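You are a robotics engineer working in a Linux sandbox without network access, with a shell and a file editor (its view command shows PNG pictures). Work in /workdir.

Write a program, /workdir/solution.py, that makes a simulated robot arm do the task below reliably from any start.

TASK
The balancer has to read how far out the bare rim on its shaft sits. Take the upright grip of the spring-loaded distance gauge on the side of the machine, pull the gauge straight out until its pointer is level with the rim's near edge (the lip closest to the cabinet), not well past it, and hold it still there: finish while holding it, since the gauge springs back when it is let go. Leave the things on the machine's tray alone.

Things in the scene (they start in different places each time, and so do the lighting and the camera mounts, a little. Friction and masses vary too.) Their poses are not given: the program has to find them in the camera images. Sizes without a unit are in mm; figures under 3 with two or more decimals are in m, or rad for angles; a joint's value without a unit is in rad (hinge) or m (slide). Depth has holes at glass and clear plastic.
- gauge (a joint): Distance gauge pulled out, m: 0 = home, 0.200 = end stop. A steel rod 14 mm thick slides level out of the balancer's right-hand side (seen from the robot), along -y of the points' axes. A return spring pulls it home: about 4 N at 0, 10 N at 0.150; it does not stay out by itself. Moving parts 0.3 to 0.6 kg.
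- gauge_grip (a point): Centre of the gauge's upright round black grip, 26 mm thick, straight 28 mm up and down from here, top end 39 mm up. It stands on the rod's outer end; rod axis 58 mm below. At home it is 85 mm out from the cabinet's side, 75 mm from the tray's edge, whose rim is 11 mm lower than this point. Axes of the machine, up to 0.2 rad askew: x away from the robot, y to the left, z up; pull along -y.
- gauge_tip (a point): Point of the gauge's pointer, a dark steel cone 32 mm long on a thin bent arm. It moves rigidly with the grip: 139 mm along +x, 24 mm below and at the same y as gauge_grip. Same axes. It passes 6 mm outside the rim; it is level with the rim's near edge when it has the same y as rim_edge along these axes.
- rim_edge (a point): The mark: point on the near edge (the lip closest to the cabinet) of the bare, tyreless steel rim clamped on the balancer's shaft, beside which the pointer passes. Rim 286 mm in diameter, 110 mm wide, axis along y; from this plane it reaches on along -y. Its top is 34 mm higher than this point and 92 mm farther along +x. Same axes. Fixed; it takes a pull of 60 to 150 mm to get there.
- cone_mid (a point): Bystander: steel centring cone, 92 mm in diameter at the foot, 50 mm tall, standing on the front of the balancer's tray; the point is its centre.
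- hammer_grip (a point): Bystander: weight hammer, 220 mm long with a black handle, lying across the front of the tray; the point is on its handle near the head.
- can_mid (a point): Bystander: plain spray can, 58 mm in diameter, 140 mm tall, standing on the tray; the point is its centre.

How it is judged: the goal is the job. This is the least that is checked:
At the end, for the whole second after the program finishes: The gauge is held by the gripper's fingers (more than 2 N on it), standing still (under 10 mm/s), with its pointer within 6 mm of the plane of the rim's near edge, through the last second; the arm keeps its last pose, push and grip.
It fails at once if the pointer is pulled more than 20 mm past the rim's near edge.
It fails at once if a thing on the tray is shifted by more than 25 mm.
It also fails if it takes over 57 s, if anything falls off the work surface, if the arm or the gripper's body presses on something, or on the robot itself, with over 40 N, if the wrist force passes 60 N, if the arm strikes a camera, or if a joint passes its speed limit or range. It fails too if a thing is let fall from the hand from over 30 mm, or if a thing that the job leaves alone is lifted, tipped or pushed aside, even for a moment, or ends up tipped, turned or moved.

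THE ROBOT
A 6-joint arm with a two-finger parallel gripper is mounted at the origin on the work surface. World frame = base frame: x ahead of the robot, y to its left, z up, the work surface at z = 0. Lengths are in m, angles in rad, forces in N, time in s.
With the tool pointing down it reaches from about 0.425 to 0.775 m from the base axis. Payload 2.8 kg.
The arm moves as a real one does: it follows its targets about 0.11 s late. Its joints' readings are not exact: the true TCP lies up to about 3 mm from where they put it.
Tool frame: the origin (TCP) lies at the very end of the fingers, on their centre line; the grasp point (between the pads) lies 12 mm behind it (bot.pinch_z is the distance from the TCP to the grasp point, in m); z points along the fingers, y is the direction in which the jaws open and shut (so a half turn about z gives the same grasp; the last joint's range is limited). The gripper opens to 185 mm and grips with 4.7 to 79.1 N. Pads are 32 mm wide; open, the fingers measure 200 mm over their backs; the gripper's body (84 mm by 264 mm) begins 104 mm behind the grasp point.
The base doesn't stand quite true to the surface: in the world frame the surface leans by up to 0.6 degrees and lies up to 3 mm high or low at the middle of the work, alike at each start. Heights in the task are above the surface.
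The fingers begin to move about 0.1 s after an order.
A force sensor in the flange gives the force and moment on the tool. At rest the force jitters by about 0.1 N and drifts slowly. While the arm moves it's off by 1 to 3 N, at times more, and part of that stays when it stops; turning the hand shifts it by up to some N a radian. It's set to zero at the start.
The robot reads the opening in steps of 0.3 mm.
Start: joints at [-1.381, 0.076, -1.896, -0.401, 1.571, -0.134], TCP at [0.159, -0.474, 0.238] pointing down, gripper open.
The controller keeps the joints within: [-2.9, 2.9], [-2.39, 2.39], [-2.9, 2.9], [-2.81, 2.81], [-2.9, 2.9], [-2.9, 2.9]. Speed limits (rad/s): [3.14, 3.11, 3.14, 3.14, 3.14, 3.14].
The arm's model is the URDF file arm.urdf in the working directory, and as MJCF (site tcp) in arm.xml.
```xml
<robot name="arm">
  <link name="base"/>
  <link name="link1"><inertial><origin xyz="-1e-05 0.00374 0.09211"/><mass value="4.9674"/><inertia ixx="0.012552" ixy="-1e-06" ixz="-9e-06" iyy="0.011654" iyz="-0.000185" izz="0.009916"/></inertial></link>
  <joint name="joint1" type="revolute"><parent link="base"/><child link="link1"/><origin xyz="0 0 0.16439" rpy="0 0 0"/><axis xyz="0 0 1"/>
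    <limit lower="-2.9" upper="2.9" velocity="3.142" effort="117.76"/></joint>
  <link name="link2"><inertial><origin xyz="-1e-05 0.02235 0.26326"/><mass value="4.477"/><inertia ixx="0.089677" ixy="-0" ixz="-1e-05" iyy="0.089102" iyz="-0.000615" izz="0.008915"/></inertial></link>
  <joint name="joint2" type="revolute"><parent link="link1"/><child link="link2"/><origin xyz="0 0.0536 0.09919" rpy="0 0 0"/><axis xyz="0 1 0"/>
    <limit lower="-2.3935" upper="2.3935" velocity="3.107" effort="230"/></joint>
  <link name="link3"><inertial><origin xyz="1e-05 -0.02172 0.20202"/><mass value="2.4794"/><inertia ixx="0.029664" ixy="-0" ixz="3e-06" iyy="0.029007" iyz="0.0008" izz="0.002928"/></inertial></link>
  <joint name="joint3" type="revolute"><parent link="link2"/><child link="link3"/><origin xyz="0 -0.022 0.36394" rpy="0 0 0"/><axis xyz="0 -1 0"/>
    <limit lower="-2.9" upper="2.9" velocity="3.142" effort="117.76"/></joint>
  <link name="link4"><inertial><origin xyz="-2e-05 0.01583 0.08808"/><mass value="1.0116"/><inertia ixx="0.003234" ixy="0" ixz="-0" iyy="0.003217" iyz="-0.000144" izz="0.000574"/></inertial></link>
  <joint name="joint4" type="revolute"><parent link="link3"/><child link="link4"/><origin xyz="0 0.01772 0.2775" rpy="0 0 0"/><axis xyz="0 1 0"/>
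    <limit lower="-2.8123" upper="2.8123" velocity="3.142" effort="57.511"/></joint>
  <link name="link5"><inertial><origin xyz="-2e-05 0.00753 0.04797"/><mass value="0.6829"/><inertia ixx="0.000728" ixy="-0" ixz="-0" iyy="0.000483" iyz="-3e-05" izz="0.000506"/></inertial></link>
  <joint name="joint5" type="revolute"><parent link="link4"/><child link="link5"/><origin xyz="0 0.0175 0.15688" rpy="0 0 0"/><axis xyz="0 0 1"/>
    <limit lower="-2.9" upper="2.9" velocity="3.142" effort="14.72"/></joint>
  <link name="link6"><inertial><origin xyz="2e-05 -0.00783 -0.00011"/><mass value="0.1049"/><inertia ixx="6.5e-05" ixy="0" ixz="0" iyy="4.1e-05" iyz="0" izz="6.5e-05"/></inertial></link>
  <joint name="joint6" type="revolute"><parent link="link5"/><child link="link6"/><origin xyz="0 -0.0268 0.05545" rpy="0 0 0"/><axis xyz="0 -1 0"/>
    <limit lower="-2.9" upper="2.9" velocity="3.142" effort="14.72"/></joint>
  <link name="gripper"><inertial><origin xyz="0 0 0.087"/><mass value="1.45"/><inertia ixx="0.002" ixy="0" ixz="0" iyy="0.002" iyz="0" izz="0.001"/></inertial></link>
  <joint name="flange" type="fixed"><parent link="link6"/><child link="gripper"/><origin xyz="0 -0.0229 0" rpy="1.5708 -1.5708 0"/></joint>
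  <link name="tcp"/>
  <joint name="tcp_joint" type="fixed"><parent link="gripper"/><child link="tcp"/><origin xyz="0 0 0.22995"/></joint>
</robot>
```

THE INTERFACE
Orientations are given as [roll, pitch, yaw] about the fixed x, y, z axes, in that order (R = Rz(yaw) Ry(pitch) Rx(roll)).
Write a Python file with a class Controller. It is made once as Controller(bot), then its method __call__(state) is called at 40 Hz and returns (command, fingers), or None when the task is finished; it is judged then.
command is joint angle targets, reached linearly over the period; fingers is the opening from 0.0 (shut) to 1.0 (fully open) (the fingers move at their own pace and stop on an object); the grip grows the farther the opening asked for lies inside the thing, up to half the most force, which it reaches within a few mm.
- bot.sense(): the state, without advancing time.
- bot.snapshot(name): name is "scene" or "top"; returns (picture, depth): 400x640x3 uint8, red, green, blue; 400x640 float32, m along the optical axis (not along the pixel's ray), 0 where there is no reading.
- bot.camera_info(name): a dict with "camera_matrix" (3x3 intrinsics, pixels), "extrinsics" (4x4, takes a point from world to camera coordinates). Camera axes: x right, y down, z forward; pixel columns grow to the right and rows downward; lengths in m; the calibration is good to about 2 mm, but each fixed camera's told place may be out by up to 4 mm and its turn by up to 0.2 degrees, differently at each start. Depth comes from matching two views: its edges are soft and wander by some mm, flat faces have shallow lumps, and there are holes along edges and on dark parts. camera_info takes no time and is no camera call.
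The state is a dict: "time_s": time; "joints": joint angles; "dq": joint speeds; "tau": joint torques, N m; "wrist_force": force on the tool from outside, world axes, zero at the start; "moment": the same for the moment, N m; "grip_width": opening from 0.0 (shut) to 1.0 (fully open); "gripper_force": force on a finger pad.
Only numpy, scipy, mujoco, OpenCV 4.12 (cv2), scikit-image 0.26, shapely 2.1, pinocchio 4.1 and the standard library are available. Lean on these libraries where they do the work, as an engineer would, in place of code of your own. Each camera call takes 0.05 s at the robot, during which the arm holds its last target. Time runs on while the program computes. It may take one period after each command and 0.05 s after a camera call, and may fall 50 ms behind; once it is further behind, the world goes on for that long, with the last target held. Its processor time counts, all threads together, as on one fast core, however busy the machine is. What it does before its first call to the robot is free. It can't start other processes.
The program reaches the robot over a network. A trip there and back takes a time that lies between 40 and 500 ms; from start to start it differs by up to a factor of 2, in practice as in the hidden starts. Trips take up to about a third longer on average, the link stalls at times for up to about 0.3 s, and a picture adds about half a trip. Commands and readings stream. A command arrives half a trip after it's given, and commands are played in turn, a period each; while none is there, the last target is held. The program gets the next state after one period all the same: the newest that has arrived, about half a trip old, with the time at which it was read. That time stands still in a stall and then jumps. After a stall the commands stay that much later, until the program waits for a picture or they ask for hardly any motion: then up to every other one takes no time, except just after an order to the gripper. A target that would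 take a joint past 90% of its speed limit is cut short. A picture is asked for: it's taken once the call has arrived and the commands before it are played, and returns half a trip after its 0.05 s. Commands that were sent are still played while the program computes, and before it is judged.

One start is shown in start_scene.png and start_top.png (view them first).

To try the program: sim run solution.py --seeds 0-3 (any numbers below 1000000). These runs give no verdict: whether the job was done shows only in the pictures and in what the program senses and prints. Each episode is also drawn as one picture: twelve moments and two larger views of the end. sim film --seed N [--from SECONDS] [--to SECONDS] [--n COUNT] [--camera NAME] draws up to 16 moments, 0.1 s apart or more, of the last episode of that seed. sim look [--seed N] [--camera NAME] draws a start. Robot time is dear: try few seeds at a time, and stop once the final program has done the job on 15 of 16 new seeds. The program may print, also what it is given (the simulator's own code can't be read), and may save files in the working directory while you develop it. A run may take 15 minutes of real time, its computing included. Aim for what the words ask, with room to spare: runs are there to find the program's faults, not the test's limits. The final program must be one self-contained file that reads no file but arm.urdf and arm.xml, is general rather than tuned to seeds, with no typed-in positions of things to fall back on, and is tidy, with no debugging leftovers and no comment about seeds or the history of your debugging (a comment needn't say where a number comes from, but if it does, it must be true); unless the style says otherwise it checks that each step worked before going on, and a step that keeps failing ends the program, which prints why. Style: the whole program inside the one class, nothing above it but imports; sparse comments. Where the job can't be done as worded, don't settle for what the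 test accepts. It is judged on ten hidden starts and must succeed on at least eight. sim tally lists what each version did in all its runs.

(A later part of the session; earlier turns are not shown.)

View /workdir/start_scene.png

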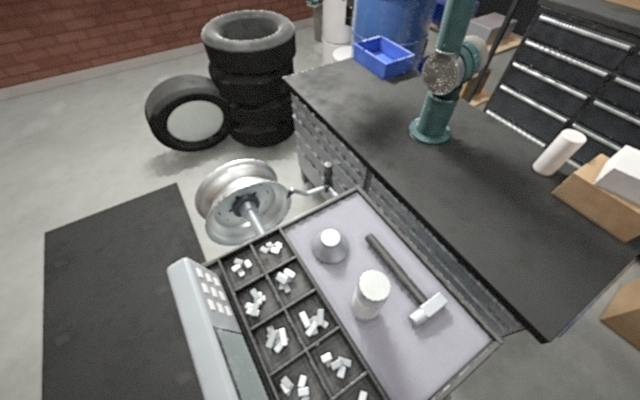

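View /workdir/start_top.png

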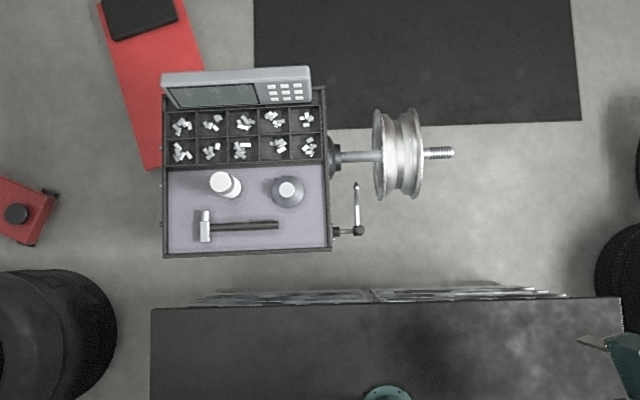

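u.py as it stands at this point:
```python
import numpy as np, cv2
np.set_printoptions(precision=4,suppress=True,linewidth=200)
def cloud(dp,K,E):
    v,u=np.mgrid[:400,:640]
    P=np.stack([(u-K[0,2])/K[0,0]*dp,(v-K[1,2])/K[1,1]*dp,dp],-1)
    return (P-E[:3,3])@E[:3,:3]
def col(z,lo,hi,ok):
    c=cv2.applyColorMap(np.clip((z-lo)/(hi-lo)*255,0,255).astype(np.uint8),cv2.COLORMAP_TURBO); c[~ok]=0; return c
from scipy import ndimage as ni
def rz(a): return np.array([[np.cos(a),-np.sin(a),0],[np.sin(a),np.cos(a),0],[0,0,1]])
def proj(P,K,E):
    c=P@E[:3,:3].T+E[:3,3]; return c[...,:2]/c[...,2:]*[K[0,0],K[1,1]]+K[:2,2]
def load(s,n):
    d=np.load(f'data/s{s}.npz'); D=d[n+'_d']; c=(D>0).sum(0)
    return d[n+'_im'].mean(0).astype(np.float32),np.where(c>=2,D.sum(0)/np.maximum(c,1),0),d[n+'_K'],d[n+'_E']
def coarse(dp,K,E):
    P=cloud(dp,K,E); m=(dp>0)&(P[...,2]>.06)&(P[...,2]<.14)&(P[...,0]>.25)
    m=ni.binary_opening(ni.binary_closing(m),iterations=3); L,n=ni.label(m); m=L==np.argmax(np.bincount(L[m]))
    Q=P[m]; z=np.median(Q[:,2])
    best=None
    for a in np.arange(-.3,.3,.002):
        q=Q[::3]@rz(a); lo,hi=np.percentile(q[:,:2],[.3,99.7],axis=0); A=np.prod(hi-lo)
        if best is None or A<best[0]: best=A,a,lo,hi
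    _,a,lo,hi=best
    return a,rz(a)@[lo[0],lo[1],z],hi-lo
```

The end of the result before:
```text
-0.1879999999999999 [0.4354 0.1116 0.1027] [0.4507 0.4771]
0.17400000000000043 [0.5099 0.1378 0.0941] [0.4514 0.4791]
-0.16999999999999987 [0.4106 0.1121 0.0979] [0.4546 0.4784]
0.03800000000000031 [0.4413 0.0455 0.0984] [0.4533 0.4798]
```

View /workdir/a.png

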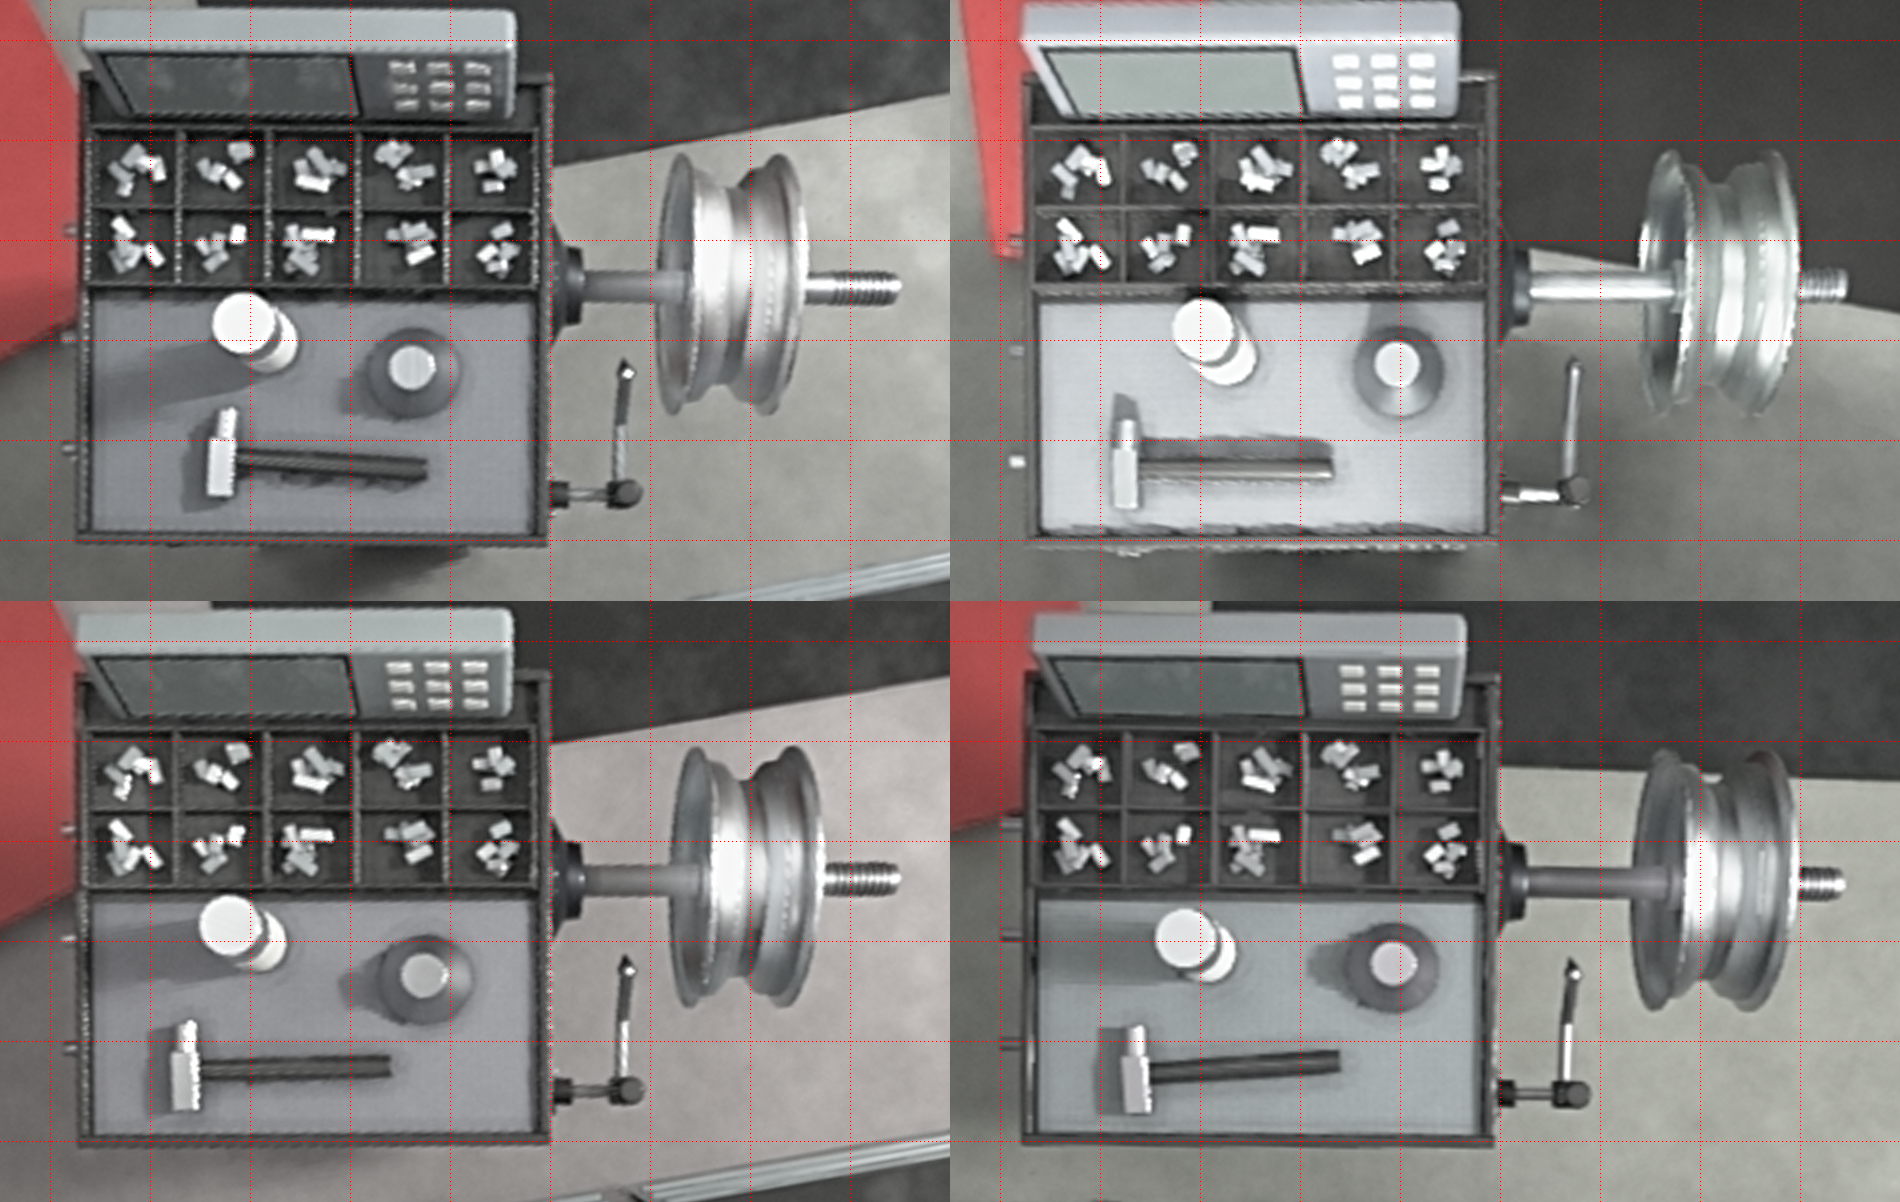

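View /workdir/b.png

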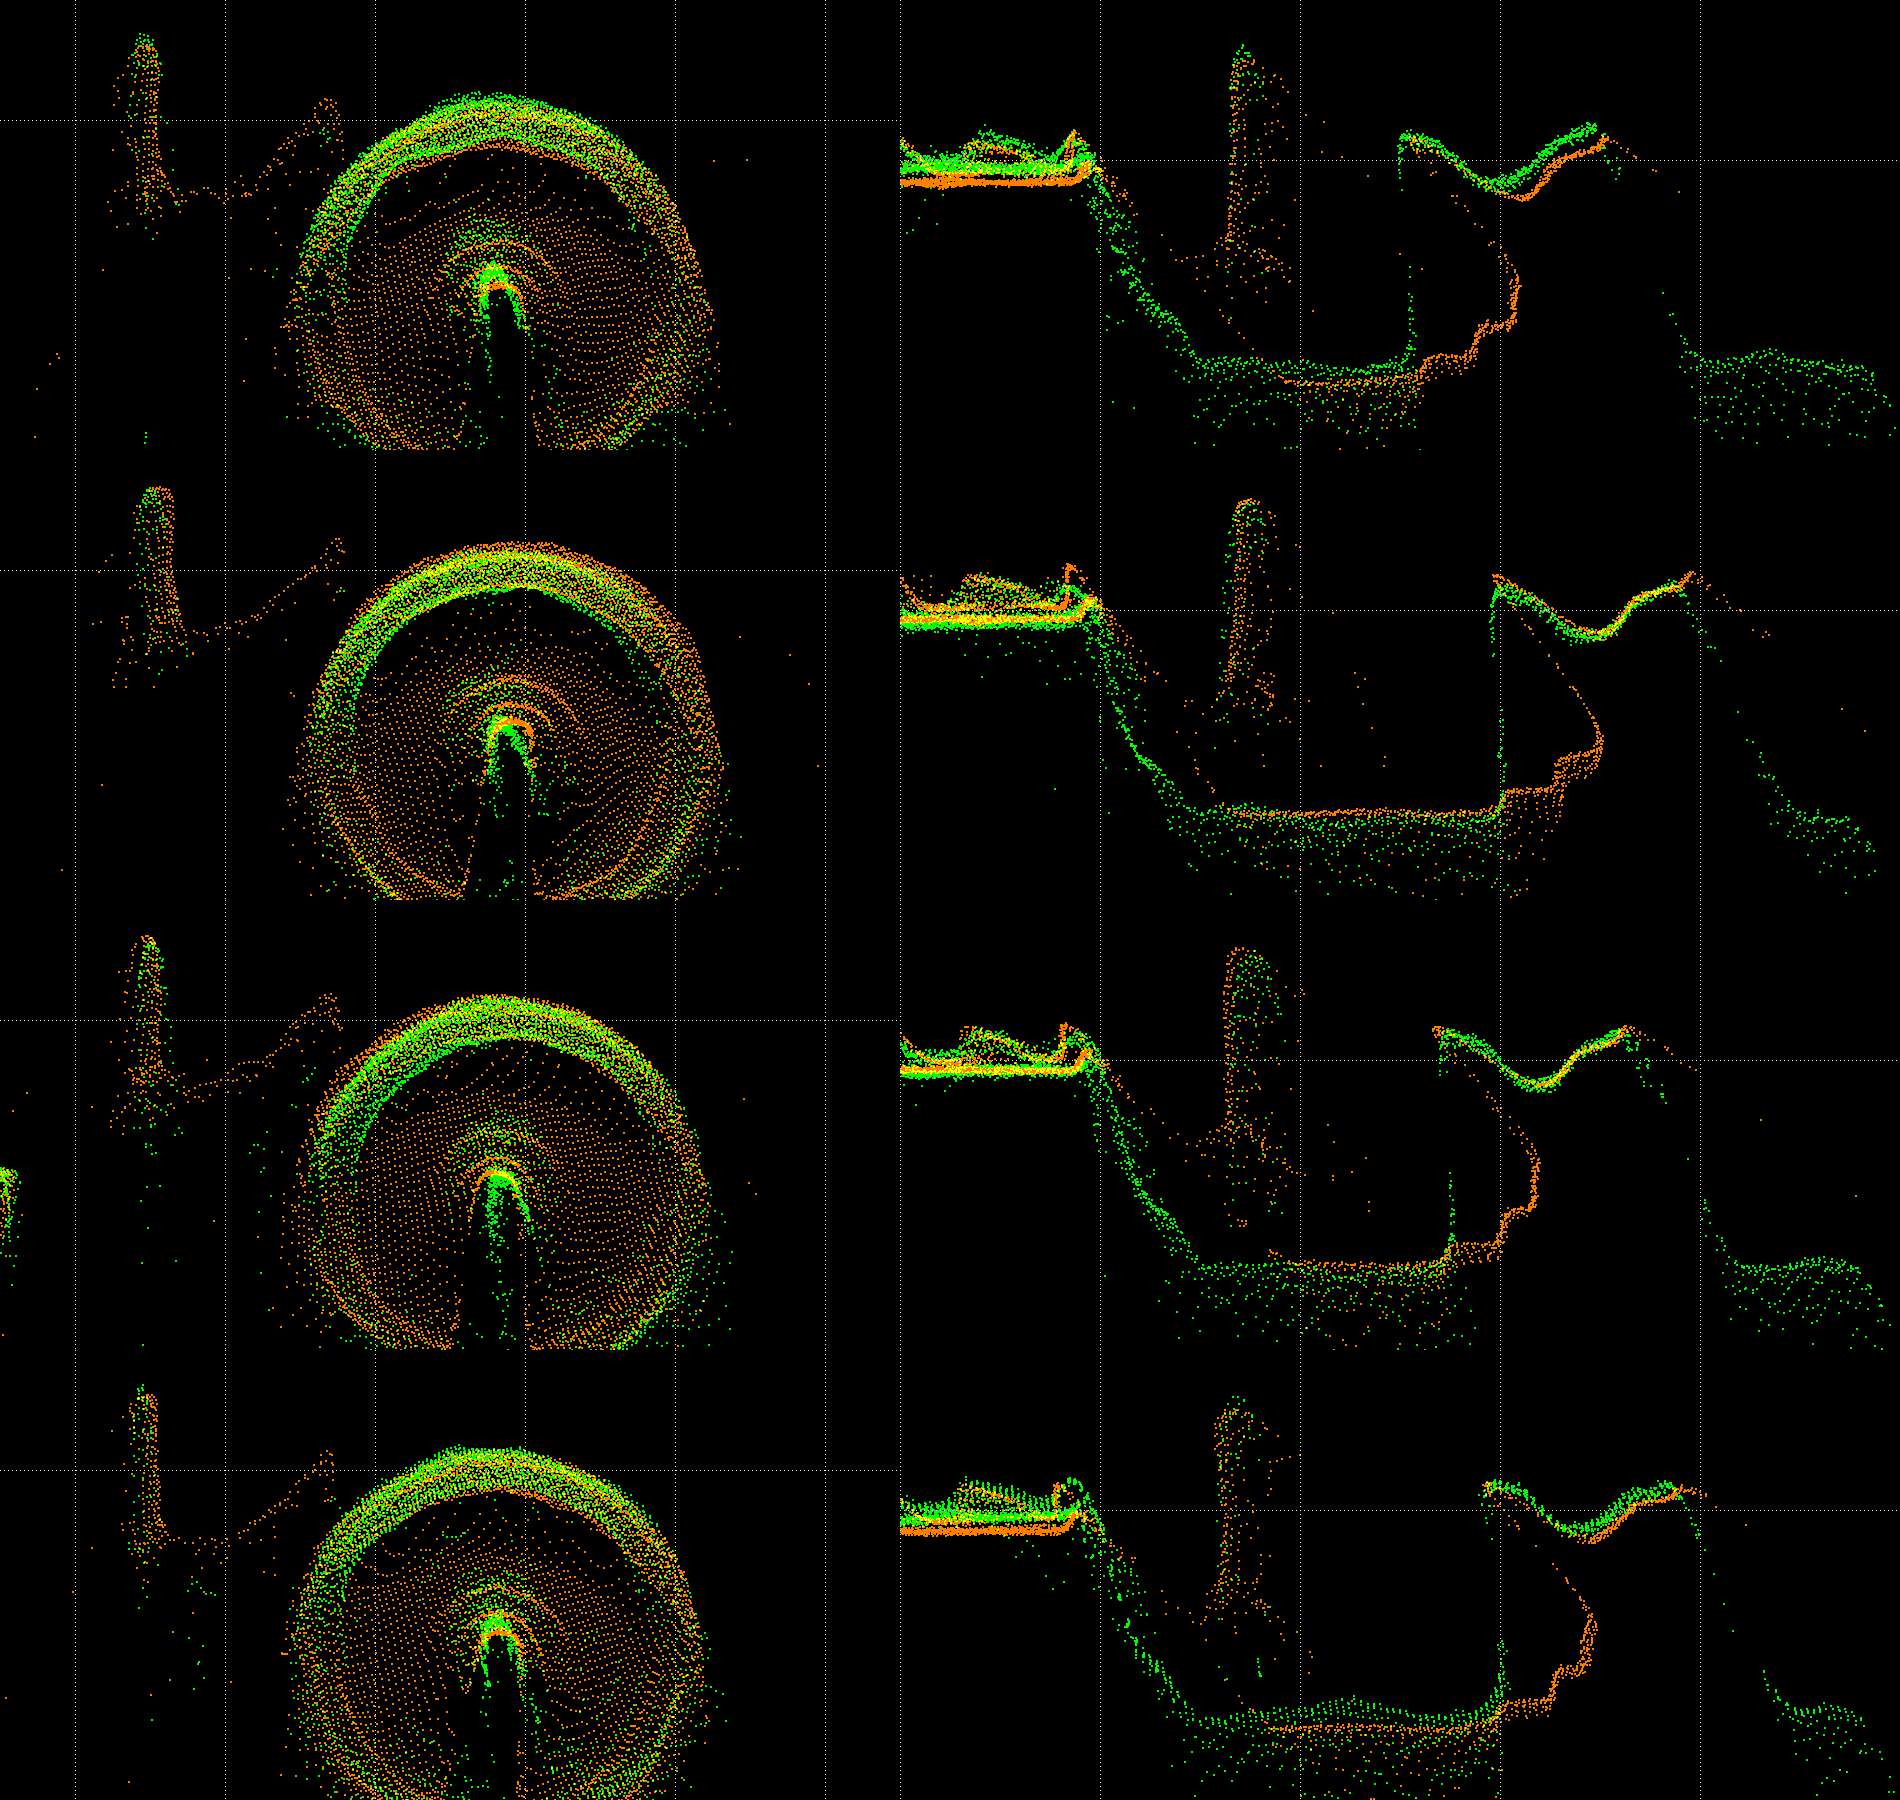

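```bash
cd /workdir; cat > p.py <<'E'
from u import *
from scipy import optimize as op
import time
def samp(img,W,K,E):
    uv=proj(W,K,E).astype(np.float32); sh=uv.shape[:-1]; uv=uv.reshape(sh[0],-1,2)
    return cv2.remap(img,uv[...,0],uv[...,1],cv2.INTER_CUBIC).reshape(sh+img.shape[2:])
def level(dp,K,E):
    Q=cloud(dp,K,E)[::4,::4][dp[::4,::4]>0]; Q=Q[Q[:,2]<-.1]; m=abs(Q[:,2]-np.median(Q[:,2]))<.04
    A=np.c_[Q[:,:2],np.ones(len(Q))]
    for _ in range(5):
        c=np.linalg.lstsq(A[m],Q[m,2],rcond=None)[0]; r=Q[:,2]-A@c; m=abs(r)<2.5*r[m].std()
    R=cv2.Rodrigues(np.array([c[1],-c[0],0]))[0]
    C=-E[:3,:3].T@E[:3,3]; piv=np.array([.5,0,.1]); T=np.eye(4); T[:3,:3]=R; T[:3,3]=piv-R@piv
    return E@T
def fine_yaw(g,K,E,a,c):
    x,y=np.meshgrid(np.arange(-.015,.44,.0015),np.arange(-.015,.49,.0015),indexing='ij')
    S=[];As=a+np.arange(-.03,.0301,.003)
    for b in As:
        r=samp(g,np.stack([x,y,0*x+.01],-1)@rz(b).T+c,K,E)
        S.append((np.diff(r.mean(0))**2).sum()+(np.diff(r.mean(1))**2).sum())
    i=np.argmax(S); p=np.polyfit(As[i-2:i+3],S[i-2:i+3],2); return -p[1]/2/p[0]
if __name__=='__main__':
  o=[];o2=[]
  for s in range(4):
    im,dp,K,E=load(s,'top'); E=level(dp,K,E); a0,c,sz=coarse(dp,K,E); g=np.log(im.mean(2)+10)
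    a=fine_yaw(g,K,E,a0,c)
    i2,d2,K2,E2=load(s,'scene'); E2=level(d2,K2,E2); a2=fine_yaw(np.log(i2.mean(2)+10),K2,E2,a0,c)
    Q=(cloud(dp,K,E)[dp>0]-c)@rz(a); q=Q[(Q[:,1]<-.11)&(Q[:,1]>-.36)&(Q[:,0]>.15)&(Q[:,0]<.45)&(Q[:,2]>-.05)]
    yn=np.percentile(q[:,1],99); 
    print(a0,a,a2,yn,np.percentile(q[:,1],1),np.percentile(q[:,2],99),q[:,0].mean())
    def score(p,w=.11,R=.143):
        tot=0
        for th,y in ((np.radians(np.arange(0,360,3)),0),(np.radians(np.arange(0,181,3)),-w)):
            W=(np.stack([R*np.cos(th),0*th+y,R*np.sin(th)],-1)+p)@rz(a).T+c
            uv=proj(W,K,E); t=np.gradient(uv,axis=0); n=t[:,::-1]*[1,-1]/np.linalg.norm(t,axis=1,keepdims=True)
            f=lambda u: ni.map_coordinates(gs,u.T[::-1],order=3,prefilter=False)
            tot+=np.sqrt(abs(f(uv+.5*n)-f(uv-.5*n))+.01).sum()
        return -tot
    gs=ni.spline_filter(g)
    best=min((op.minimize(score,p0,method='Nelder-Mead',options=dict(initial_simplex=p0+np.r_[np.zeros((1,3)),np.eye(3)*.002],xatol=1e-4,fatol=1e-2)) for p0 in [np.array([x,yn+y,z]) for x in (.278,.284) for y in (0,.004) for z in (-.125,-.115)]),key=lambda r:r.fun)
    print(best.x,best.fun); p=best.x
    th,y=np.meshgrid(np.radians(np.arange(0,360,.5)),np.arange(.03,-.14,-.0004),indexing='ij')
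    r=samp(im,(np.stack([.143*np.cos(th),y,.143*np.sin(th)],-1)+p)@rz(a).T+c,K,E).clip(0,255).astype(np.uint8)[...,::-1].copy()
    r[::8,75]=(0,0,255); r[::8,350]=(0,0,255); o.append(r)
    g0=p+[-.235,0,.1376]; g0[1]=-.075
    big=cv2.resize(im.clip(0,255).astype(np.uint8)[...,::-1],None,fx=6,fy=6,interpolation=cv2.INTER_CUBIC)
    th=np.radians(np.arange(0,360,4))
    pts=[np.stack([.143*np.cos(th),0*th+y,.143*np.sin(th)],-1)+p for y in (0,-.11)]+[g0+np.stack([.013*np.cos(th),.013*np.sin(th),0*th+.039],-1)[::6],g0+[[.139,0,-.024]]]
    for u in proj(np.vstack(pts)@rz(a).T+c,K,E): cv2.circle(big,tuple(int(round(v)) for v in (u+.5)*6-.5),1,(0,0,255),-1)
    x,y=((320,130),(300,85),(330,135),(335,110))[s]; o2.append(big[y*6:y*6+870,x*6:x*6+960])
  cv2.imwrite('a.png',np.hstack(o)); cv2.imwrite('b.png',np.vstack([np.hstack(o2[:2]),np.hstack(o2[2:])]))
E
python3 p.py
```

View /workdir/a.png

View /workdir/b.png

```text
-0.1879999999999999 -0.19800150248938103 -0.19328594570523694 -0.14823272202862883 -0.2526932232685762 0.014887594580933333 0.2728684891965941
[ 0.2834 -0.1425 -0.127 ] -81.07153201511218
0.18400000000000044 0.17901541162755435 0.18086441897807498 -0.19472062112457028 -0.3002783982239655 0.01128180381561779 0.2716359840009956
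[ 0.2826 -0.1841 -0.1155] -81.37539310284211
-0.16599999999999987 -0.16623228279933644 -0.1629692352846447 -0.16996517250487145 -0.2729385686754641 0.013524381141578948 0.2752997551361882
[ 0.2856 -0.1619 -0.1254] -90.95982905756107
0.04600000000000032 0.030378058864929162 0.0339500997541143 -0.18802138655304815 -0.2928946958606137 0.012067856357201694 0.2717437325960057
[ 0.2819 -0.1807 -0.1226] -93.27230296407228
```

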